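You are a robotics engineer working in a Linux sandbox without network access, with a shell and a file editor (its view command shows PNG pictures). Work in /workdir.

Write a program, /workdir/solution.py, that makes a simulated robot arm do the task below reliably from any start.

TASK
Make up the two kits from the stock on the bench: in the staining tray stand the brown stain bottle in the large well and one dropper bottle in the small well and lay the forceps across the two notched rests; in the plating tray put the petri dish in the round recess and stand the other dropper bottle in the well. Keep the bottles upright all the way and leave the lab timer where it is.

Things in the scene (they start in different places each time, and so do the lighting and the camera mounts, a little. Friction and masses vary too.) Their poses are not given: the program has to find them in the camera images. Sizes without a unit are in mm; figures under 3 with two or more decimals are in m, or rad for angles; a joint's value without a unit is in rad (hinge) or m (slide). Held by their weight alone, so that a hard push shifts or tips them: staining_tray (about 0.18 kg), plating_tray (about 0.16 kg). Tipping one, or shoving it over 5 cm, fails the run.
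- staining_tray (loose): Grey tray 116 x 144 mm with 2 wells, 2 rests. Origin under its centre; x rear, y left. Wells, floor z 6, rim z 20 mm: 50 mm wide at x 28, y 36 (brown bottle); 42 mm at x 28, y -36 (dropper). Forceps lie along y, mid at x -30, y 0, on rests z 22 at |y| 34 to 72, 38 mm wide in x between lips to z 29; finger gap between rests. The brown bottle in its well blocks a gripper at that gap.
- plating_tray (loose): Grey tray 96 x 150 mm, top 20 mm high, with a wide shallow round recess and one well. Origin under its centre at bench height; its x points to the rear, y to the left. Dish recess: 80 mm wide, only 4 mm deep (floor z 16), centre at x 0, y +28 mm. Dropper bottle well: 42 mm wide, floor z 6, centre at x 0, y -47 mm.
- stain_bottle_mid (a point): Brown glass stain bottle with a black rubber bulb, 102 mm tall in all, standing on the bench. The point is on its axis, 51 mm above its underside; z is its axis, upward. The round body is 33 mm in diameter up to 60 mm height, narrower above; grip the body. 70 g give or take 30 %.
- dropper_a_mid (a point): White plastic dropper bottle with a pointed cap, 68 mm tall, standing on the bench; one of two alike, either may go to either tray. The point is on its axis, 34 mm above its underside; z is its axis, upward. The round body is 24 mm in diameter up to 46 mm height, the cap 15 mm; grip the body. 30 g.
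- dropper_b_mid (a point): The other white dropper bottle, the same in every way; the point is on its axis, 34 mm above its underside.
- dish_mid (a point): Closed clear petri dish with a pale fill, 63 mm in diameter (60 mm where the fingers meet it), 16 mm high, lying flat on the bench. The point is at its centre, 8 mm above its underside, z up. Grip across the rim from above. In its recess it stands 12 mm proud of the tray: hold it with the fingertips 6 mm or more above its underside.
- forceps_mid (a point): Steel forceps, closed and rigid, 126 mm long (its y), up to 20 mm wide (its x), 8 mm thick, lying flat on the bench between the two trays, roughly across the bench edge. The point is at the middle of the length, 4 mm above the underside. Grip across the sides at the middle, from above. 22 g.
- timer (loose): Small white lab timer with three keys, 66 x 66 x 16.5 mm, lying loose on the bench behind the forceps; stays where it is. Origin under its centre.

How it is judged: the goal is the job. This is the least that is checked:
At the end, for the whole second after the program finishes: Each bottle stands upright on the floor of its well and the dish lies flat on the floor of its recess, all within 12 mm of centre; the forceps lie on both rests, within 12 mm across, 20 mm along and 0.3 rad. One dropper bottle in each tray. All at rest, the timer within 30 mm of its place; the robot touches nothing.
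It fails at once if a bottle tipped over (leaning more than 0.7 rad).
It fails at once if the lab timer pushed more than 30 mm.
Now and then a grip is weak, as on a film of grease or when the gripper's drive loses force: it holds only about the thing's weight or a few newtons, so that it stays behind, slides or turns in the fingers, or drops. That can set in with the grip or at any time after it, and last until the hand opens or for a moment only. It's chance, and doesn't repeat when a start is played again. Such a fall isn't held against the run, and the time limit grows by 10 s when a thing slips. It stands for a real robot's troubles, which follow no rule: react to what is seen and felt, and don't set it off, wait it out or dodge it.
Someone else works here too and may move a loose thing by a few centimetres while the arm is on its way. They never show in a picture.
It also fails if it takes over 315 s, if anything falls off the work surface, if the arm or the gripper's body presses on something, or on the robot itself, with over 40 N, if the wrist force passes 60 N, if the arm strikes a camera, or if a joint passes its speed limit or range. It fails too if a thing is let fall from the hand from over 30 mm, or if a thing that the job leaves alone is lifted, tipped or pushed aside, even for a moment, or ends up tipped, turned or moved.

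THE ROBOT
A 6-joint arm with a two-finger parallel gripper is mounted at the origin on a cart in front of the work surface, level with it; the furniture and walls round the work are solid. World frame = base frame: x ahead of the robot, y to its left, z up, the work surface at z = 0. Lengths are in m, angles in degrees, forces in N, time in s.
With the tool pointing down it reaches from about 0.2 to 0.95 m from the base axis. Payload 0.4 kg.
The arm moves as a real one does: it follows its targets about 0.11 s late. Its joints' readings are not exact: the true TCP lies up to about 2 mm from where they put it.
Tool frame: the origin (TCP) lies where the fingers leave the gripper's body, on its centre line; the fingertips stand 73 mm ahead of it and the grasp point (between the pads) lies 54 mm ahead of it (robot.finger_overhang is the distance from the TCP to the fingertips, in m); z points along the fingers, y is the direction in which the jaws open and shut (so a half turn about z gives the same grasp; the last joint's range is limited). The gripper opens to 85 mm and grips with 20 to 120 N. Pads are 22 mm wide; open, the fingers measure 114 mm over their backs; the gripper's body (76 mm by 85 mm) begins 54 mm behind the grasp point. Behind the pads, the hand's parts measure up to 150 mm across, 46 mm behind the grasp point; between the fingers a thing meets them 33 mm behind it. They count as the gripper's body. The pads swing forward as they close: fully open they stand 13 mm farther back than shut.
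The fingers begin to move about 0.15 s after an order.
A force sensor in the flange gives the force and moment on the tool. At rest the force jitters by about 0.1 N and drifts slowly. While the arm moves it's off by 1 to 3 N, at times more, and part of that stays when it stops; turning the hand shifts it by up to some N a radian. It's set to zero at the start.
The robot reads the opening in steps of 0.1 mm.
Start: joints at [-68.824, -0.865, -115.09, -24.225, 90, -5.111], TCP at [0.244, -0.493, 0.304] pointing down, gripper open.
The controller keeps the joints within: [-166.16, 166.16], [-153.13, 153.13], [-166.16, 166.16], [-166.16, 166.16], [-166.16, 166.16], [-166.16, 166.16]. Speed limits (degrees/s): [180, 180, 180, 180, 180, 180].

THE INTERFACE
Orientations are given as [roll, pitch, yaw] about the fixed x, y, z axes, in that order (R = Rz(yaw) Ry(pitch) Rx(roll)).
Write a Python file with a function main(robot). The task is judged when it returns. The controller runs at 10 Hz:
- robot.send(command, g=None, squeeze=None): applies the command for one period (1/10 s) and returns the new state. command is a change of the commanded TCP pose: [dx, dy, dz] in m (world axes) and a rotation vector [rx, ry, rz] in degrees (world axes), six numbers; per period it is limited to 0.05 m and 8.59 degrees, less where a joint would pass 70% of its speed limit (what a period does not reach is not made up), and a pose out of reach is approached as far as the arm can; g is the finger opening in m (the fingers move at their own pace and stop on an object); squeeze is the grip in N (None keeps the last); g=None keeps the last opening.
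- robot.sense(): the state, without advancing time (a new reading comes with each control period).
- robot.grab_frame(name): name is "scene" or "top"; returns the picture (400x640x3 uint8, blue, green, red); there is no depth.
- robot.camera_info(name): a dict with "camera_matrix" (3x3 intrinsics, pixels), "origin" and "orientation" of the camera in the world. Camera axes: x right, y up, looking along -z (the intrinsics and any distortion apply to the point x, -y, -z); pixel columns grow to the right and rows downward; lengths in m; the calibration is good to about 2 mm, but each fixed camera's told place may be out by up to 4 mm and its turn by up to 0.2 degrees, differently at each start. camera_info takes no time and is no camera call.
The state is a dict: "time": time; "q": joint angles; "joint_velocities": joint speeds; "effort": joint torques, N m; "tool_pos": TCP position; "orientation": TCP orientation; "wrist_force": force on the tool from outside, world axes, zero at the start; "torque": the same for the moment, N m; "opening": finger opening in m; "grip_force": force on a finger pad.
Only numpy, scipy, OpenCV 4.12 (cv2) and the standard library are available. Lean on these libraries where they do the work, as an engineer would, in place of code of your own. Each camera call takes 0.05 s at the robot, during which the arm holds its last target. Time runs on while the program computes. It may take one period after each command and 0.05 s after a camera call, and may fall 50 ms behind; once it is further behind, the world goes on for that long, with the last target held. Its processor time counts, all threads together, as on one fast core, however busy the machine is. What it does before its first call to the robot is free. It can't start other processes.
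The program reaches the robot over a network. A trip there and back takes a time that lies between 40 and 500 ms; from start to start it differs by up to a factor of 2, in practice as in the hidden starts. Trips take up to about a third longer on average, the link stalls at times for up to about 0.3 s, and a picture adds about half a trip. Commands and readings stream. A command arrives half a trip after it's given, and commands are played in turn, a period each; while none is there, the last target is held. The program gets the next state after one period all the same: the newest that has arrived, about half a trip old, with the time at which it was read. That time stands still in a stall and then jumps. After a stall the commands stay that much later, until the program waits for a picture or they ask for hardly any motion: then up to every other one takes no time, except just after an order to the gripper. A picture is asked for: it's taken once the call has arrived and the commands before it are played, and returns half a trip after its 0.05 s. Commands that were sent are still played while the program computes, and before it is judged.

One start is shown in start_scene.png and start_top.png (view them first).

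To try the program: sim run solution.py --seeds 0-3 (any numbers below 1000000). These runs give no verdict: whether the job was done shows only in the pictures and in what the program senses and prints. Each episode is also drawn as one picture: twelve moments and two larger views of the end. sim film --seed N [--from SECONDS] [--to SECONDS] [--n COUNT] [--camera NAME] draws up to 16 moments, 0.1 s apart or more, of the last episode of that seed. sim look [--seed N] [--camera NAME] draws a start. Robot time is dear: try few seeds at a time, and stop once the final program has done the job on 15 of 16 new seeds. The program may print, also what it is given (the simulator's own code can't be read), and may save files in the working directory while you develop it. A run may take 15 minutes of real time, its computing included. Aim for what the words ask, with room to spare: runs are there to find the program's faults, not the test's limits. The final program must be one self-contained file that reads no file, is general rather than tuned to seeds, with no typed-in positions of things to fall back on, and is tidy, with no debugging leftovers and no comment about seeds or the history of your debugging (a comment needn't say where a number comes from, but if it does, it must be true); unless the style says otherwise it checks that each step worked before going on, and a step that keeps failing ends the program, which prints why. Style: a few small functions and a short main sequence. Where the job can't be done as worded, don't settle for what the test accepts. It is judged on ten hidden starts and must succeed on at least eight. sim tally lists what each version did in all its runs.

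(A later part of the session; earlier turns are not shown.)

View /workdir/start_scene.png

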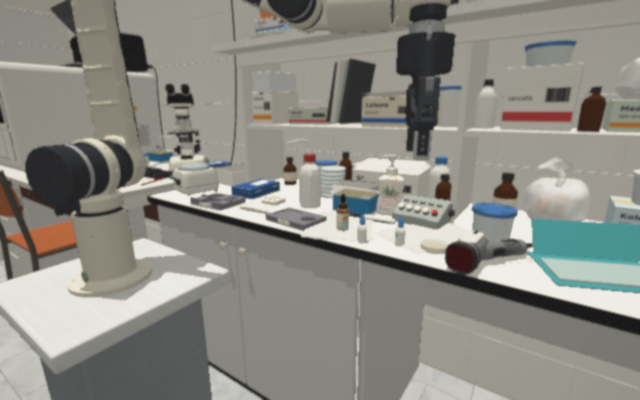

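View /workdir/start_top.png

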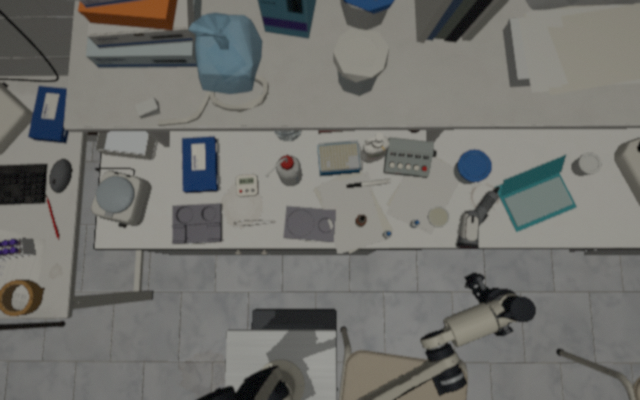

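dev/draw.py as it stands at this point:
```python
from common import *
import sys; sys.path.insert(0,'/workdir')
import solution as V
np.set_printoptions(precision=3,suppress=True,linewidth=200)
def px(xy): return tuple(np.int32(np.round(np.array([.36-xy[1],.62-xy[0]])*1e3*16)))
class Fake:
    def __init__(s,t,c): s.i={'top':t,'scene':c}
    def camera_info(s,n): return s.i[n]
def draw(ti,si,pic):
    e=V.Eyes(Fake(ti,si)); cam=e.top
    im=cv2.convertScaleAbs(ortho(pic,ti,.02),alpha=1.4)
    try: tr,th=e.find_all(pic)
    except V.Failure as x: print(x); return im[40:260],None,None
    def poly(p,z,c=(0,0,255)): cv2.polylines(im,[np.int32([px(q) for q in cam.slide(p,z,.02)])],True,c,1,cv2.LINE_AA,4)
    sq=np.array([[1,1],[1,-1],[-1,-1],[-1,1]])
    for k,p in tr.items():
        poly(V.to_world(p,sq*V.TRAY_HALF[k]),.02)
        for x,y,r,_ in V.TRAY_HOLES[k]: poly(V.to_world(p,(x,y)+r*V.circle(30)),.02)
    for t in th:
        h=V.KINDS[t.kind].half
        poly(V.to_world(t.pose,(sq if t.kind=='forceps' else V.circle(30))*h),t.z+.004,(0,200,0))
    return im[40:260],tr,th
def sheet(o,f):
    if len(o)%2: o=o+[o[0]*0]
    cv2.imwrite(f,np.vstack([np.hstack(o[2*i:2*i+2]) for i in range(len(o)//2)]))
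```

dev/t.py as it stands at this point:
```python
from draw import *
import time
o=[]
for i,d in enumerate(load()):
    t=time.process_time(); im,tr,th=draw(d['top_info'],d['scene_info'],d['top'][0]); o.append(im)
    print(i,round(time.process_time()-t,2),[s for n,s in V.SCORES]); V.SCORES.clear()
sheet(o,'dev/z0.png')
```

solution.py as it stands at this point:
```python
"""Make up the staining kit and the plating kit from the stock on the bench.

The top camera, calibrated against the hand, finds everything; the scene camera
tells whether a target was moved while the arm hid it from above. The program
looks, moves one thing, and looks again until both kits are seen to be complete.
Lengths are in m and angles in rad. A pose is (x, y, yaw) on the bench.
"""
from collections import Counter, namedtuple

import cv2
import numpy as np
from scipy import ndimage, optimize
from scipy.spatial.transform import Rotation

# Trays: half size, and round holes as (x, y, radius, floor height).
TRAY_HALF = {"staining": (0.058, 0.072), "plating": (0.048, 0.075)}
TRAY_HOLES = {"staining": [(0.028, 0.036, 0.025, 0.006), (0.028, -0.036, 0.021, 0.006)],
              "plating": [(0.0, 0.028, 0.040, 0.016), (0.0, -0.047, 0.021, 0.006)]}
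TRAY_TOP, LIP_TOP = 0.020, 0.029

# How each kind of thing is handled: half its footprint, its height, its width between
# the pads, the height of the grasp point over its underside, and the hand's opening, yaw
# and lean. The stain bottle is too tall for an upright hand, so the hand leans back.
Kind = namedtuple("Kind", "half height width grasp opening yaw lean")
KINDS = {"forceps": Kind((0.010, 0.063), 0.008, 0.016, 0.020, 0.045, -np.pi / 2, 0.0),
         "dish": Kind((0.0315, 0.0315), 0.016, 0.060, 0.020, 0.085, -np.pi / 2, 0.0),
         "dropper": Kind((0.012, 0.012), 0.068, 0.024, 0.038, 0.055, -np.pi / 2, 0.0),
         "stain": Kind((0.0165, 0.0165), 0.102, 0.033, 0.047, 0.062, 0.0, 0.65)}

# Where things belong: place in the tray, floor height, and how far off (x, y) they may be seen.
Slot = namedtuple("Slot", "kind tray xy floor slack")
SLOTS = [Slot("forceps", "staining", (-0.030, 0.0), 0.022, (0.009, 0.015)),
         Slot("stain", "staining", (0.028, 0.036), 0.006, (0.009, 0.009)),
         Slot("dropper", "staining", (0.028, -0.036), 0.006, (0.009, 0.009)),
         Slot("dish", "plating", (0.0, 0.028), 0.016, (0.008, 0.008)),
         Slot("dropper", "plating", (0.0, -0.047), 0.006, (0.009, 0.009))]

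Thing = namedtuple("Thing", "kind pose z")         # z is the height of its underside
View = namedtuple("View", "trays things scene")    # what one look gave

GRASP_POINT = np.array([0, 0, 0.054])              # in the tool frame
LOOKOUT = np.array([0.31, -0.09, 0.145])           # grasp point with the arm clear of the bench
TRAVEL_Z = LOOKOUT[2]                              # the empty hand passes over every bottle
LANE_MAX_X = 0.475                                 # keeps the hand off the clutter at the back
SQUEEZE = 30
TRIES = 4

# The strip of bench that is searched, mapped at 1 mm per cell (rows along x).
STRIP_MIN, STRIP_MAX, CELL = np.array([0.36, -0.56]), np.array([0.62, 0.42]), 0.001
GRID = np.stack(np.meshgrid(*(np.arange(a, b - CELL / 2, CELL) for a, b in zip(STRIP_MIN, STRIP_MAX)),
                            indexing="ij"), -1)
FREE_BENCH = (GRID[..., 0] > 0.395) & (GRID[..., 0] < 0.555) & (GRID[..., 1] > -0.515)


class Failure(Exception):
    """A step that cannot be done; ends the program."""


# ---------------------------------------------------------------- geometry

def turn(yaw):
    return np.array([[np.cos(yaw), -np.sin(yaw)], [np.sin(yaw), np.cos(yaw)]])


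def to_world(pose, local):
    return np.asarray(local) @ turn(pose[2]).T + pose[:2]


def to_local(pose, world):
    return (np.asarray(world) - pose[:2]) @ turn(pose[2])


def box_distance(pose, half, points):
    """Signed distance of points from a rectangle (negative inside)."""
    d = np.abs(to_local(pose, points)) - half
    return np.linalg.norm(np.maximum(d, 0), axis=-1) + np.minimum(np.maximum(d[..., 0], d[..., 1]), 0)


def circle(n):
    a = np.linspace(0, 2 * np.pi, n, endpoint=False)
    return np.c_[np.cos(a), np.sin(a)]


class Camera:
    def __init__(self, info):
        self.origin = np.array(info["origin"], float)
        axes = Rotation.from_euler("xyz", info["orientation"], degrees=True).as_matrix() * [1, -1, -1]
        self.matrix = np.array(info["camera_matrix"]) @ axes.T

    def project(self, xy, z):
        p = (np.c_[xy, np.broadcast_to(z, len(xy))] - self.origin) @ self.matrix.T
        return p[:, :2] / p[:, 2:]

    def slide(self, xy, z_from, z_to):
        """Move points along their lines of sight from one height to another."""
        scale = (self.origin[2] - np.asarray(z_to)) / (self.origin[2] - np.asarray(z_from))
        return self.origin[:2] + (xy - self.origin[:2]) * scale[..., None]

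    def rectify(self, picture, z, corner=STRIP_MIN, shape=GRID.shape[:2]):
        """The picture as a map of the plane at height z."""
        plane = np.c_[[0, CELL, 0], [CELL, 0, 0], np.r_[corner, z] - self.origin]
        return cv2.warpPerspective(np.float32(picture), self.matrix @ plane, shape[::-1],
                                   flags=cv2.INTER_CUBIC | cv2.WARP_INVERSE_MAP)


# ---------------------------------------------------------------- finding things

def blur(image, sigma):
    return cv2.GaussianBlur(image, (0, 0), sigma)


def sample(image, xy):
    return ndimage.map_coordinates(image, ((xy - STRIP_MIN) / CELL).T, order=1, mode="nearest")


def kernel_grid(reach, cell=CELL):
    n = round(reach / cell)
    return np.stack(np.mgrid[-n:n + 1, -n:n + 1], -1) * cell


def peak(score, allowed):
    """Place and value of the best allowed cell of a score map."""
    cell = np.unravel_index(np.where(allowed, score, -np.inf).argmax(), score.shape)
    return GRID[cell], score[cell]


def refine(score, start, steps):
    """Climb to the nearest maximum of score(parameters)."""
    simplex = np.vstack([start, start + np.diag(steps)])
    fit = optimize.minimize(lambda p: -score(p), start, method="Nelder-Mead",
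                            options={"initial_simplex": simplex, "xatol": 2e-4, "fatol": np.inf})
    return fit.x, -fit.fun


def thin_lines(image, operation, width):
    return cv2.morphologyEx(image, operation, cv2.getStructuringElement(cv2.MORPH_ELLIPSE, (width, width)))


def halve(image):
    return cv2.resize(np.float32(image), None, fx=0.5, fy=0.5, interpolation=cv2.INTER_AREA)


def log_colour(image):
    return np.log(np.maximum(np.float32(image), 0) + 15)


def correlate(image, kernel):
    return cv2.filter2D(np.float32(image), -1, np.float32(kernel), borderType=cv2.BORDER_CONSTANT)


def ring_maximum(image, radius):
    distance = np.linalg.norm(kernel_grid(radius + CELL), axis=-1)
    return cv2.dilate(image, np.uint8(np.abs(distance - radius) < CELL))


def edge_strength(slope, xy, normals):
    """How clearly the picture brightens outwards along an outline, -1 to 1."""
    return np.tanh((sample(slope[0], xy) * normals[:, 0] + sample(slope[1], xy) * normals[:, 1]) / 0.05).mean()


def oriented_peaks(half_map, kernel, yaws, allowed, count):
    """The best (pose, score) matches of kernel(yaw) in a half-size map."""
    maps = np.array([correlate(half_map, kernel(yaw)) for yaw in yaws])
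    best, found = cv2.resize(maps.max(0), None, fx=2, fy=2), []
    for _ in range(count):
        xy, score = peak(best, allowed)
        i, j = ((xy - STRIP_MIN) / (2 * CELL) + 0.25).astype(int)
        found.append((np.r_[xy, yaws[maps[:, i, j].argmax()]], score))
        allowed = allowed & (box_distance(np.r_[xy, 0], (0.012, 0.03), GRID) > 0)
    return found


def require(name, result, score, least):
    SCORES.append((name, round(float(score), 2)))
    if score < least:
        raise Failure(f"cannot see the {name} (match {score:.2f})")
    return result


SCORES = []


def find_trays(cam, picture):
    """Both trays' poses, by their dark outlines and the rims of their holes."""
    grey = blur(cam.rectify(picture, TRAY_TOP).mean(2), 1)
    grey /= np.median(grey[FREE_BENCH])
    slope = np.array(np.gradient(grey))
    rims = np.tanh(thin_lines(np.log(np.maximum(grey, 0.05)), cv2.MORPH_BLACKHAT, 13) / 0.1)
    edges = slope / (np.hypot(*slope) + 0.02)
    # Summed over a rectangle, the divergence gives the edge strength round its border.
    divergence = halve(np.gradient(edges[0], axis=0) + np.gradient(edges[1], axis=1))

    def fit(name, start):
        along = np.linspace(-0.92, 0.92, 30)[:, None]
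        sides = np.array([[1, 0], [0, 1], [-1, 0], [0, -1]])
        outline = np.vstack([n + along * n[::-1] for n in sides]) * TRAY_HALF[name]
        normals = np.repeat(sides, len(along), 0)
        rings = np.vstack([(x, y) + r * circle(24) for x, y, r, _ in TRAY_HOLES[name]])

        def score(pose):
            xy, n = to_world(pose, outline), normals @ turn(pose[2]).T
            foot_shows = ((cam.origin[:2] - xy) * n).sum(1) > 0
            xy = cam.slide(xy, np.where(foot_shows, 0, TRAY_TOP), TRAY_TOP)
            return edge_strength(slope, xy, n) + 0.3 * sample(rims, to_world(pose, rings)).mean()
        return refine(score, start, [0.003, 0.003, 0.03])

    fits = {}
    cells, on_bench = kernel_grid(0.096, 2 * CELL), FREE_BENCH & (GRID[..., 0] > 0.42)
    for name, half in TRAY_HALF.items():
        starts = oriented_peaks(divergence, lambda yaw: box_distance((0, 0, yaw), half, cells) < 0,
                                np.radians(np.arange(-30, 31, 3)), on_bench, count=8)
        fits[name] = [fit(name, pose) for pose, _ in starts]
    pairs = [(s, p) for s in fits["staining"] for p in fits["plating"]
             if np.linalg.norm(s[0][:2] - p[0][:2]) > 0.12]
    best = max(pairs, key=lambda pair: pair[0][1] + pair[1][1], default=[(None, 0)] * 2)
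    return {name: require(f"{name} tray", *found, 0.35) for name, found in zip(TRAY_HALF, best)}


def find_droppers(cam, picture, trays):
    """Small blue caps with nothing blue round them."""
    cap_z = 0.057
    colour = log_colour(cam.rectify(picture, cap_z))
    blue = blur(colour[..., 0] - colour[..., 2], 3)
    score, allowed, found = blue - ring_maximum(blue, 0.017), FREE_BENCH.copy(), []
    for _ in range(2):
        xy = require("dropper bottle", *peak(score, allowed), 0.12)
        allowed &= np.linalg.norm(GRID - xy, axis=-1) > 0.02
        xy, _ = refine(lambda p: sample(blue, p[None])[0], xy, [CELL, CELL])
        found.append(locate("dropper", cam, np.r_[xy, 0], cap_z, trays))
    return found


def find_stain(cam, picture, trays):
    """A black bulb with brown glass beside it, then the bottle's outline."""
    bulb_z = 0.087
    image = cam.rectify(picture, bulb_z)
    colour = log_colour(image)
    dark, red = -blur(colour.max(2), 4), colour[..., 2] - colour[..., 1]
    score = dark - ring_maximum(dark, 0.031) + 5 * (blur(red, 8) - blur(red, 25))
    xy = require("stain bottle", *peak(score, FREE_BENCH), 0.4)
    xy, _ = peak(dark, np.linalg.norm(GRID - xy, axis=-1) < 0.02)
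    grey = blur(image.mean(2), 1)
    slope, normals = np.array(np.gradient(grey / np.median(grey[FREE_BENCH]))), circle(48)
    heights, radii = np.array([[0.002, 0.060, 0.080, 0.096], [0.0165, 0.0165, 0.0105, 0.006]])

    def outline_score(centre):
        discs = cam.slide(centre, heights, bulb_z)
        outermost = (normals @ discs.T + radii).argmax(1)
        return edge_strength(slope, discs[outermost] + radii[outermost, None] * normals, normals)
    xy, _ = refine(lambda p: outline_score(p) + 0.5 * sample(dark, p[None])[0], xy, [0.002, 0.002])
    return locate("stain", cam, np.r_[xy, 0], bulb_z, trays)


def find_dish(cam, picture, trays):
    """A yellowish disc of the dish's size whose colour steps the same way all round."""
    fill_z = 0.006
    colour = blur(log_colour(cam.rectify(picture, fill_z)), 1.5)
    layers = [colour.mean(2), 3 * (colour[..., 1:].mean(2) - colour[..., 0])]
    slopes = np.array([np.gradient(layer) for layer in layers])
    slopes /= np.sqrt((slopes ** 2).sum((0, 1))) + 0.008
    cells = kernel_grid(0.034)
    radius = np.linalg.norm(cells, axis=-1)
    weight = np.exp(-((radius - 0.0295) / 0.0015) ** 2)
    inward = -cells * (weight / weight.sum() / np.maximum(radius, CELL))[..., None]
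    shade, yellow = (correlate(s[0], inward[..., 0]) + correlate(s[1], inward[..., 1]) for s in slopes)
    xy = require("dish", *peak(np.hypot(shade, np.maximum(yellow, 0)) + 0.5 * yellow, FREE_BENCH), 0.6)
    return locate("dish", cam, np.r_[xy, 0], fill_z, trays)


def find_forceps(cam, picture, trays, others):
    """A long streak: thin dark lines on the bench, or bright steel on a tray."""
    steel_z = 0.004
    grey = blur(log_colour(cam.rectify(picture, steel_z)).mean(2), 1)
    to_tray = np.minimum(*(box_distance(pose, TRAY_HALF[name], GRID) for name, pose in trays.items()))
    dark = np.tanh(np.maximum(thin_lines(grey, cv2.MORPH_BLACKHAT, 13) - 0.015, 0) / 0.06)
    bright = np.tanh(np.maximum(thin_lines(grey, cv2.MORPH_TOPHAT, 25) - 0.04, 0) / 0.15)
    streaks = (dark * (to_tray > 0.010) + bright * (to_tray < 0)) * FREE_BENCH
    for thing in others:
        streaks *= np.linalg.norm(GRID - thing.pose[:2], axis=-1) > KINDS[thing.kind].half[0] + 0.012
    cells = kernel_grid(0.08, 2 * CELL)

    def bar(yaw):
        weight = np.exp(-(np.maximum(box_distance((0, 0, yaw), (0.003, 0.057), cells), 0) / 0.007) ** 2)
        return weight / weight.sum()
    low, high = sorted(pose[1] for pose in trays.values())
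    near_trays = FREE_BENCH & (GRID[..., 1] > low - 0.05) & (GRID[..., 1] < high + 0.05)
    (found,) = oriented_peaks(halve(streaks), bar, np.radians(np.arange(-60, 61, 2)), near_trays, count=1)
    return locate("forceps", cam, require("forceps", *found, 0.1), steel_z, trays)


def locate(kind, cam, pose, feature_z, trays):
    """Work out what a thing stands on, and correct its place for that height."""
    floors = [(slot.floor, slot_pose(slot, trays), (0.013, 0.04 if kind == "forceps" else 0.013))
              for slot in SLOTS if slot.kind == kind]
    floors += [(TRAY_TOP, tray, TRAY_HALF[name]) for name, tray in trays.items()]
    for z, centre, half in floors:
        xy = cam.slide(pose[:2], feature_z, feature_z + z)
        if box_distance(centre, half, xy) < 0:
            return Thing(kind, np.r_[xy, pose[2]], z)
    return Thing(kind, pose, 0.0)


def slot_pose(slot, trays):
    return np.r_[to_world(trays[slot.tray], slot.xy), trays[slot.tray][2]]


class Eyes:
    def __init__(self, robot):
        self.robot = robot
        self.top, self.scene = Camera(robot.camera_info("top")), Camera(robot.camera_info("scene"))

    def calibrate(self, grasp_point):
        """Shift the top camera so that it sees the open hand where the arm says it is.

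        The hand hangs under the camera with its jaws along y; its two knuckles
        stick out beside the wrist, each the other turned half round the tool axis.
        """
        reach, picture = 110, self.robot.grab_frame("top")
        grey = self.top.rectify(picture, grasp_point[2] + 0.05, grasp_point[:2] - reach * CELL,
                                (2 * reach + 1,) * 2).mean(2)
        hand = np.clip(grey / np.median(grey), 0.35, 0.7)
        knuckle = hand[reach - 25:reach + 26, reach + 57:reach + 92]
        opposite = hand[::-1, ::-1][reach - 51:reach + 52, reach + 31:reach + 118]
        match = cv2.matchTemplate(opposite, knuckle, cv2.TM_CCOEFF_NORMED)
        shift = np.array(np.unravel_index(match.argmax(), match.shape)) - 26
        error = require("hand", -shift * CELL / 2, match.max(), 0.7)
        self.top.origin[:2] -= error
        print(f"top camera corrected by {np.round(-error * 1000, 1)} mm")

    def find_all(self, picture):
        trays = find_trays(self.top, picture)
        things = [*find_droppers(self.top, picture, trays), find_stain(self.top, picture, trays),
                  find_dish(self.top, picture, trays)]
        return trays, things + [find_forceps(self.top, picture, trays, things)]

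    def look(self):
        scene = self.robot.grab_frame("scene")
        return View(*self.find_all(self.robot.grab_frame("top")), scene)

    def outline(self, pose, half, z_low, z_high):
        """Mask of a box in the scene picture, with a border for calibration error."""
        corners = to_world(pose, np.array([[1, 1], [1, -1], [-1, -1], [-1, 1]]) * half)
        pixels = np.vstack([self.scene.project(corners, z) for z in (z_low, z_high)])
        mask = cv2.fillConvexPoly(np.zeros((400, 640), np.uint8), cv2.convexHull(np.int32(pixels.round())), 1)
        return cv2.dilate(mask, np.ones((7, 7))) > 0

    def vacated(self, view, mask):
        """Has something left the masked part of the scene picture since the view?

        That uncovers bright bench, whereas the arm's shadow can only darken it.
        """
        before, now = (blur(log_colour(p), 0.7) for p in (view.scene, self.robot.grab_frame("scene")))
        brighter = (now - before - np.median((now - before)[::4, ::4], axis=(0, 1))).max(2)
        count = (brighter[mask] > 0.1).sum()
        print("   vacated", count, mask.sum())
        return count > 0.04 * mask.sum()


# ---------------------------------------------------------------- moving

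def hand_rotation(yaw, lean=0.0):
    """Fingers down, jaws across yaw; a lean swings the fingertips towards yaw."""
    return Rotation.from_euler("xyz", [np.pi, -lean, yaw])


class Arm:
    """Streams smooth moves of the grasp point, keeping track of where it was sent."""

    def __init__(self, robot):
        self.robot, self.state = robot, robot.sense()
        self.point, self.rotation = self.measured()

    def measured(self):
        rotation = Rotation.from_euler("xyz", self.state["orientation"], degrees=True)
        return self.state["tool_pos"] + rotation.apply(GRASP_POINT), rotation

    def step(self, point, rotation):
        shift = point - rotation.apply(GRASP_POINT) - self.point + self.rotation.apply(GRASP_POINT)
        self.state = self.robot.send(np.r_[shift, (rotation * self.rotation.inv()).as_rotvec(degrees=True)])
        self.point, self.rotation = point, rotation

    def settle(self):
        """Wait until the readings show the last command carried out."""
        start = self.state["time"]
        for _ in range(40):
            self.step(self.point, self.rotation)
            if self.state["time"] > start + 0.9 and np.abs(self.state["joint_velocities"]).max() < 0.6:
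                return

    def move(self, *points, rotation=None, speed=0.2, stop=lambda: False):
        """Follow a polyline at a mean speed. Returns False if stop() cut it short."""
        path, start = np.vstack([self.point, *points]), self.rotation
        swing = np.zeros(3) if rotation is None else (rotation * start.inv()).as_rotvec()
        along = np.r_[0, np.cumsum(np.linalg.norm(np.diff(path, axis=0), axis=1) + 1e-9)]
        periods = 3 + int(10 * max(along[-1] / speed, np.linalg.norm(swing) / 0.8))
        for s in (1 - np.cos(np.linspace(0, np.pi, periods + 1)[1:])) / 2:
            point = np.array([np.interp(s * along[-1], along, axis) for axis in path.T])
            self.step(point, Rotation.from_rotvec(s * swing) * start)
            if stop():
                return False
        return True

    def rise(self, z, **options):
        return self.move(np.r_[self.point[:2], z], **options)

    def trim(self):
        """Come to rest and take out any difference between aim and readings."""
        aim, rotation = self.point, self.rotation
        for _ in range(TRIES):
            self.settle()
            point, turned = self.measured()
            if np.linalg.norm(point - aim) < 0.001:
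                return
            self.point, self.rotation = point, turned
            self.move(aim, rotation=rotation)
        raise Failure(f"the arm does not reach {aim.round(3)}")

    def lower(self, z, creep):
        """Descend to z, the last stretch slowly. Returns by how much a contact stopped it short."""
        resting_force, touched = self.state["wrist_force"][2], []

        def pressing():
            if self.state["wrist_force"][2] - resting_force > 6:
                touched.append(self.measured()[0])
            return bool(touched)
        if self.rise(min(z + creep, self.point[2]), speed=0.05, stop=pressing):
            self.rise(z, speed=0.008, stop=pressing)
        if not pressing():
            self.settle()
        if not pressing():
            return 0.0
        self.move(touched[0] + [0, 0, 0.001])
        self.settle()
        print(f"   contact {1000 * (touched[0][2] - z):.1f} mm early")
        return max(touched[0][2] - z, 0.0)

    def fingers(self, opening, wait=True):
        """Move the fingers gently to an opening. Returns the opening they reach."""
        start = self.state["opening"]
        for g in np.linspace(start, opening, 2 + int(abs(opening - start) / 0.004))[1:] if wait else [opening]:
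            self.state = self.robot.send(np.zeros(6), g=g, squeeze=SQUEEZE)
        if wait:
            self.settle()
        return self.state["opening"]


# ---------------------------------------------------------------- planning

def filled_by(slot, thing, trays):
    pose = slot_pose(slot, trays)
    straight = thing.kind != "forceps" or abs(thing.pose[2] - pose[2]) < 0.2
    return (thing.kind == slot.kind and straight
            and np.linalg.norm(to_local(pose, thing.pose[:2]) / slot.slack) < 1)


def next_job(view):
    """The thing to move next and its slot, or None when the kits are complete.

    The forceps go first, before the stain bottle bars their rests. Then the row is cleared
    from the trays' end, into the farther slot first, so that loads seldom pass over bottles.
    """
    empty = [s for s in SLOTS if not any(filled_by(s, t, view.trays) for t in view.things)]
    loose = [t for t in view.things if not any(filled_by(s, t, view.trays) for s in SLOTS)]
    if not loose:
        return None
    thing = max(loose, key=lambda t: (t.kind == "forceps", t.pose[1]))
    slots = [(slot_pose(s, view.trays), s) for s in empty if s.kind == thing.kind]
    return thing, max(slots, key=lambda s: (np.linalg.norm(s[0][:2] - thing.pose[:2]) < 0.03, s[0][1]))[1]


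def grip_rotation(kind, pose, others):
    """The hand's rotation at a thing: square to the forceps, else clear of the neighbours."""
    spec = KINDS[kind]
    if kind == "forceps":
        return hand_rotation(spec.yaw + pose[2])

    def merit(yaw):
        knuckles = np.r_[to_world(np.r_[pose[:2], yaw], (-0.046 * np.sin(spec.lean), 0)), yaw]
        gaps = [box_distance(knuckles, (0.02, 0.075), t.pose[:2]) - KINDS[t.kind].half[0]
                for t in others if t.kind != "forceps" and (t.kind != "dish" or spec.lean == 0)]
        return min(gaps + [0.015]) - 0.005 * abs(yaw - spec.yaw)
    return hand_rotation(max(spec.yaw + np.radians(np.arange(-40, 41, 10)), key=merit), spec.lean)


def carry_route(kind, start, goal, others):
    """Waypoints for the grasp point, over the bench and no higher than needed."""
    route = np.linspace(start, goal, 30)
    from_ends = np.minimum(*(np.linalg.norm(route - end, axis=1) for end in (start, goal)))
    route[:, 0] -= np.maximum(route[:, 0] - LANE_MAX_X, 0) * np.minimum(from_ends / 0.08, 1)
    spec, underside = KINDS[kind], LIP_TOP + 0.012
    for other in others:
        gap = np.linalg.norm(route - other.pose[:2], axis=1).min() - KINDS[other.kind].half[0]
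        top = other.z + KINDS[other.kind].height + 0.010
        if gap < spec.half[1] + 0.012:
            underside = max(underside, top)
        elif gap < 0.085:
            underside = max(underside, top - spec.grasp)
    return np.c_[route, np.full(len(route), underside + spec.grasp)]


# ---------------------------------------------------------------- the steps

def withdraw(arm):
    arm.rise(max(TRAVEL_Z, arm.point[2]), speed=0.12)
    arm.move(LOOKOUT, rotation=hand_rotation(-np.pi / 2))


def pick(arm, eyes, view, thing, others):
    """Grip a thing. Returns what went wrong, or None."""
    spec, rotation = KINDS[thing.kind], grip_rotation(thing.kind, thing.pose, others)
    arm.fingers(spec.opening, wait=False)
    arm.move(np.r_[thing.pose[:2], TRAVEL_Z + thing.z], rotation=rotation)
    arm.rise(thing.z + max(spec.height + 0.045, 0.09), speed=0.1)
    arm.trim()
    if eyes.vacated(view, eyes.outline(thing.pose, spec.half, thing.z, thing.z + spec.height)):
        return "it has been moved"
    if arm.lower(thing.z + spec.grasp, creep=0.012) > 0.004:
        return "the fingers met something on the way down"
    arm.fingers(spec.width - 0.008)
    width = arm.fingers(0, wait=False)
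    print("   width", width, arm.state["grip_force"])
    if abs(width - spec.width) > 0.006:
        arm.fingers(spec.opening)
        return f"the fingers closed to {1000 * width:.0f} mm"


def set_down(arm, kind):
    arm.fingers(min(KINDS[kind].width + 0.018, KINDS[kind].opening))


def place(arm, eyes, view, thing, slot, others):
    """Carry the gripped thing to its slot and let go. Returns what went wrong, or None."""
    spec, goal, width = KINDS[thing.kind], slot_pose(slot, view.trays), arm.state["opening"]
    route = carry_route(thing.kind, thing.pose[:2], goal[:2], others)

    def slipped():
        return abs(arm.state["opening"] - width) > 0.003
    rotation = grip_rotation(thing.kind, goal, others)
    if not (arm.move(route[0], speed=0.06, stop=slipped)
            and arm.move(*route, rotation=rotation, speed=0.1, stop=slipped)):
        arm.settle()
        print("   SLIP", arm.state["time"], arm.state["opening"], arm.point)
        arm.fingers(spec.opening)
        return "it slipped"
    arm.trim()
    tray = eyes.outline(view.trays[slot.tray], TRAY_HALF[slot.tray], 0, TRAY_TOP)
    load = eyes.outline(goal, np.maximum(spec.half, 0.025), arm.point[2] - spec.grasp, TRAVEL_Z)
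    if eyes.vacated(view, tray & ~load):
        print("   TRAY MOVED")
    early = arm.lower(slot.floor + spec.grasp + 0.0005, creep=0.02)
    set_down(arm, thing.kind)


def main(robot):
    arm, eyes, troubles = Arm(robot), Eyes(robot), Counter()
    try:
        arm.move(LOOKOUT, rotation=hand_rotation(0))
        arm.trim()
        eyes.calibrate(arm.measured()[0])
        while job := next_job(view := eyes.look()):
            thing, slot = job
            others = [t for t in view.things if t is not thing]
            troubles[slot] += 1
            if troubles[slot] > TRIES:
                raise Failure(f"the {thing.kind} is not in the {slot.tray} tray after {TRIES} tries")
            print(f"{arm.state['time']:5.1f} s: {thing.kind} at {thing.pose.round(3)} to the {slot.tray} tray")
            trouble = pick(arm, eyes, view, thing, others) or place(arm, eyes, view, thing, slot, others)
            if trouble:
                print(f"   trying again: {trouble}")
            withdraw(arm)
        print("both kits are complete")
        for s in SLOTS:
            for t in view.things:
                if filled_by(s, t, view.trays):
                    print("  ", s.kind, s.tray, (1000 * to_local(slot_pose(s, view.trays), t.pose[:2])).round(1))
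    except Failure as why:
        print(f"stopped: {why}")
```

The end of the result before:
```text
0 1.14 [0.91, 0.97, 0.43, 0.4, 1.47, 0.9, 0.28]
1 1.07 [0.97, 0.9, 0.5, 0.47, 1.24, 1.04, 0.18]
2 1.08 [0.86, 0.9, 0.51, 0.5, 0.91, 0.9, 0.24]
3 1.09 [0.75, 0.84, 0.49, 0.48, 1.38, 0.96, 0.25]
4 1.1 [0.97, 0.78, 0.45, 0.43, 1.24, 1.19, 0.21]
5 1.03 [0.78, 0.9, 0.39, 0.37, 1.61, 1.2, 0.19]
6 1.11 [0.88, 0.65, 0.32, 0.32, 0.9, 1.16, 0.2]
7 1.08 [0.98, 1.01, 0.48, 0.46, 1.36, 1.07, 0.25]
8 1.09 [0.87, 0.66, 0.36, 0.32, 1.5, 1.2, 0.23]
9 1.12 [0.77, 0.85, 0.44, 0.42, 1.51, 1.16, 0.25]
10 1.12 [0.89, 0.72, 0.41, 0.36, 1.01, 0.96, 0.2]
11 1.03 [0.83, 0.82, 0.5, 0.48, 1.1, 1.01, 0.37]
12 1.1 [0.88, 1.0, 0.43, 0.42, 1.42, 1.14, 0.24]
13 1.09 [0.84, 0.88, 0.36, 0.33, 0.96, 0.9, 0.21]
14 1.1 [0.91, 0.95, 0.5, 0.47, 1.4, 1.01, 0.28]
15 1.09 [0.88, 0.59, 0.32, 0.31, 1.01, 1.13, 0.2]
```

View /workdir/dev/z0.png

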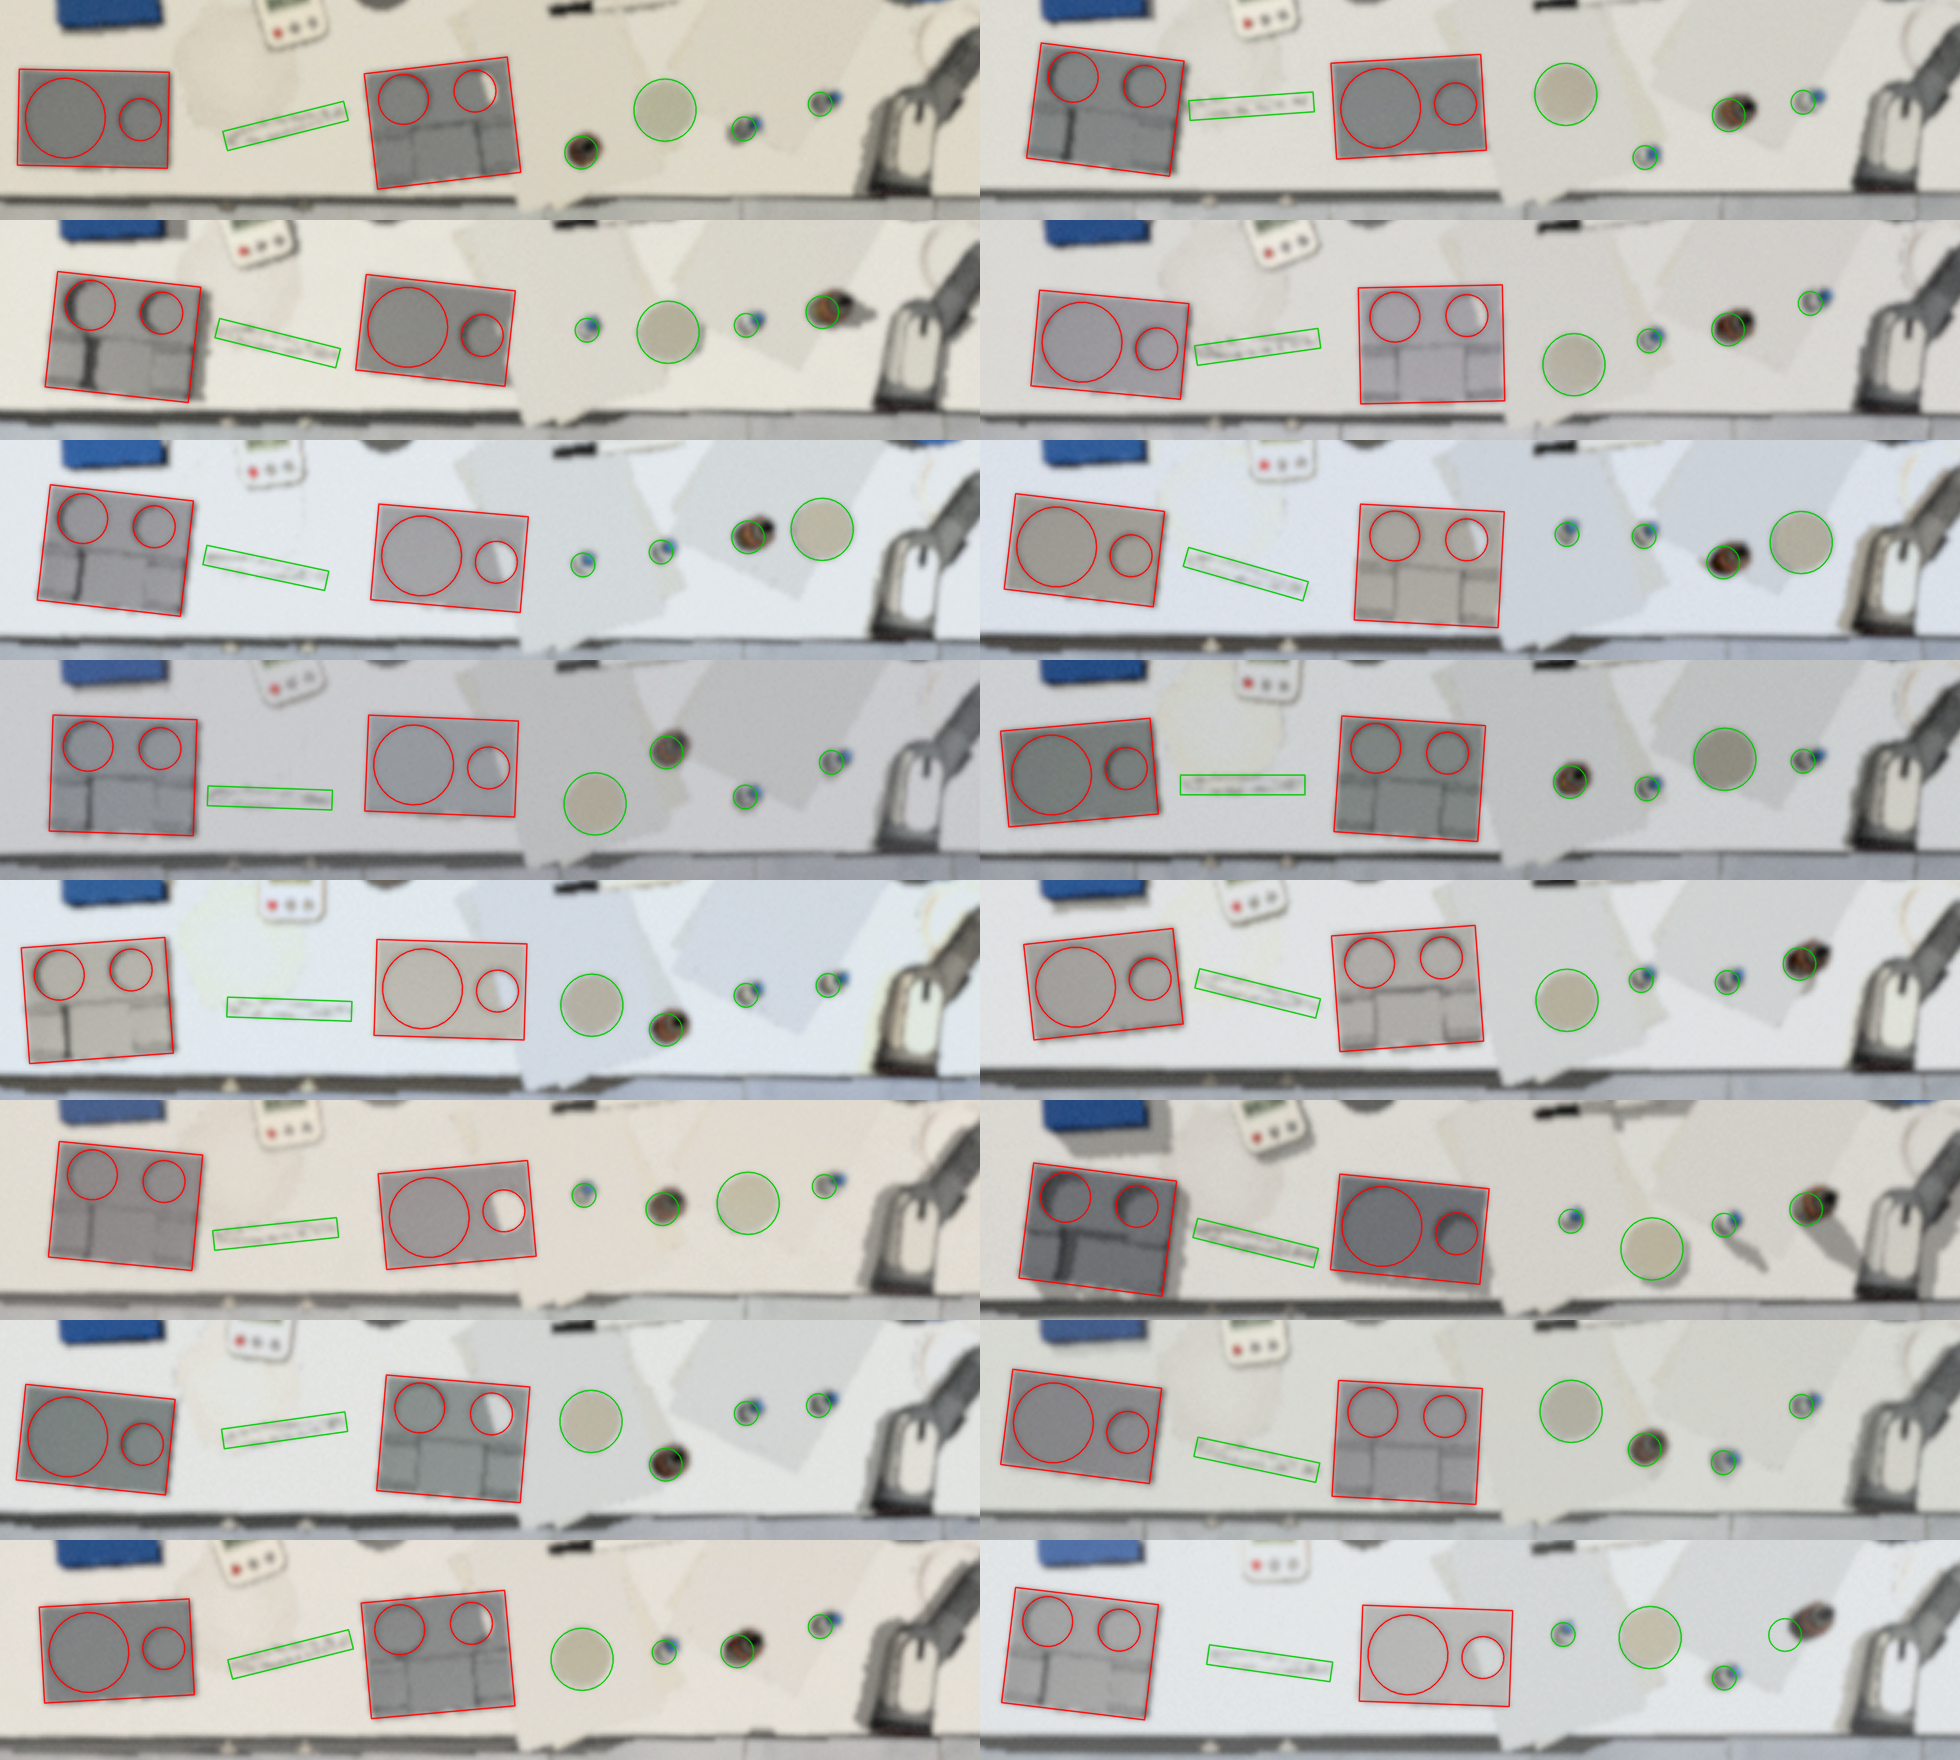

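```bash
cd /workdir; python3 - <<'E'
s=open('solution.py').read()
s=s.replace('''    xy, _ = peak(dark, np.linalg.norm(GRID - xy, axis=-1) < 0.02)
''','')
s=s.replace('''        return edge_strength(slope, discs[outermost] + radii[outermost, None] * normals, normals)
    xy, _ = refine(lambda p: outline_score(p) + 0.5 * sample(dark, p[None])[0], xy, [0.002, 0.002])
''','''        outline = discs[outermost] + radii[outermost, None] * normals
        return edge_strength(slope, outline, normals) + 0.3 * sample(dark, centre[None])[0]
    start = max(xy + kernel_grid(0.027, 0.003).reshape(-1, 2), key=outline_score)
    xy, _ = refine(outline_score, start, [0.002, 0.002])
''')
s=s.replace('''    xy = require("stain bottle", *peak(score, FREE_BENCH), 0.4)''','''    xy = require("stain bottle", *peak(score, FREE_BENCH), 0.4)''')
open('solution.py','w').write(s)
E
cat > dev/t2.py <<'E'
from draw import *
for i,d in enumerate(load()):
    e=V.Eyes(Fake(d['top_info'],d['scene_info'])); tr=V.find_trays(e.top,d['top'][0]); print(i,[V.find_stain(e.top,p,tr).pose[:2]*1e3 for p in d['top'][:2]])
E
python3 dev/t2.py
cat > dev/wrap.txt <<'E'


_main = main
def main(robot):
    import pickle, time
    class Rec:
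        log=[]; pics=[]
        def send(s,c,**k):
            st=robot.send(c,**k); s.log.append(st); return st
        def sense(s): return robot.sense()
        def camera_info(s,n): return robot.camera_info(n)
        def grab_frame(s,n):
            p=robot.grab_frame(n); s.pics.append((n,robot.sense()['time'],p)); return p
    r=Rec(); f='/workdir/dev/rec/t%d.pkl'%int(time.time()*1e6); print('REC',f)
    def save(): pickle.dump((r.log,r.pics,robot.camera_info('top'),robot.camera_info('scene')),open(f,'wb'))
    ti,si=robot.camera_info('top'),robot.camera_info('scene')
    try: _main(r)
    finally: pickle.dump((r.log,r.pics,ti,si),open(f,'wb'))
E
cat > dev/go.sh <<'E'
#!/bin/bash
cd /workdir; mkdir -p dev/rec; cat solution.py dev/wrap.txt > dev/recorded.py
sim run dev/recorded.py --seeds $1 > dev/log; cat dev/log >> dev/alllog
awk '/^seed [0-9]+:/{s=$2+0} /REC/{print s,$2}' dev/log | while read s f; do mv $f dev/rec/s$s.pkl; done
grep -v REC dev/log
E
chmod +x dev/go.sh; time dev/go.sh 0
```

```text
0 [array([ 429.058, -222.48 ]), array([ 429.14 , -222.354])]
1 [array([ 466.912, -392.003]), array([ 467., -392.])]
2 [array([ 490.598, -466.235]), array([ 490.617, -466.339])]
3 [array([ 472.687, -391.042]), array([ 472.597, -391.052])]
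4 [array([ 485.042, -391.067]), array([ 485.06 , -391.119])]
5 [array([ 459.778, -386.389]), array([ 459.827, -386.405])]
6 [array([ 490.105, -308.413]), array([ 490.026, -308.307])]
7 [array([ 460.01 , -231.106]), array([ 460.013, -231.316])]
8 [array([ 432.198, -307.888]), array([ 432.256, -307.942])]
9 [array([ 498.991, -463.771]), array([ 499.042, -463.557])]
10 [array([ 473.111, -304.3  ]), array([ 473.01 , -304.416])]
11 [array([ 473.196, -470.411]), array([ 473.462, -470.326])]
12 [array([ 437.195, -307.865]), array([ 437.241, -307.834])]
13 [array([ 452.144, -306.549]), array([ 452.184, -306.572])]
14 [array([ 471.15 , -380.066]), array([ 471.409, -380.162])]
15 [array([ 497.039, -467.737]), array([ 496.965, -467.77 ])]
seed 0: ran (157.97 s, 5.85 s of it while the program computed)
  peaks (forces smoothed over 0.04 s; joint_speed as a share of its limit): {'wrist_N': 4.33, 'joint_speed': 0.46}
  printed:
    top camera corrected by [-2. -0.] mm
      4.2 s: forceps at [0.474 0.091 0.035] to the staining tray
       vacated 0 503
       width 0.013949999999999999 30.216863348032348
       vacated 55 865
       TRAY MOVED
     32.1 s: dish at [ 0.487 -0.227  0.   ] to the plating tray
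       vacated 0 772
       width 0.05834999999999999 32.28968024253845
       vacated 0 1314
     57.7 s: dropper at [ 0.422 -0.307  0.   ] to the staining tray
       vacated 0 832
       width 0.022949999999999998 30.215250849723816
       vacated 0 1232
     88.8 s: stain at [ 0.465 -0.392  0.   ] to the staining tray
       vacated 0 1452
       width 0.03165 29.809012573678046
       vacated 0 1216
    125.6 s: dropper at [ 0.478 -0.467  0.   ] to the plating tray
       vacated 0 896
       width 0.022949999999999998 30.21545112133026
       vacated 0 1314
    both kits are complete
       forceps staining [1.6 1.6]
       stain staining [ 3.9 -2.6]
       dropper staining [ 2.1 -0. ]
       dish plating [1.1 0.3]
       dropper plating [ 0.4 -2.2]
seed 0 drawn, picture: /workdir/pics/film_18_0.png
1 run

real	3m6.025s
user	0m0.051s
sys	0m0.018s
```

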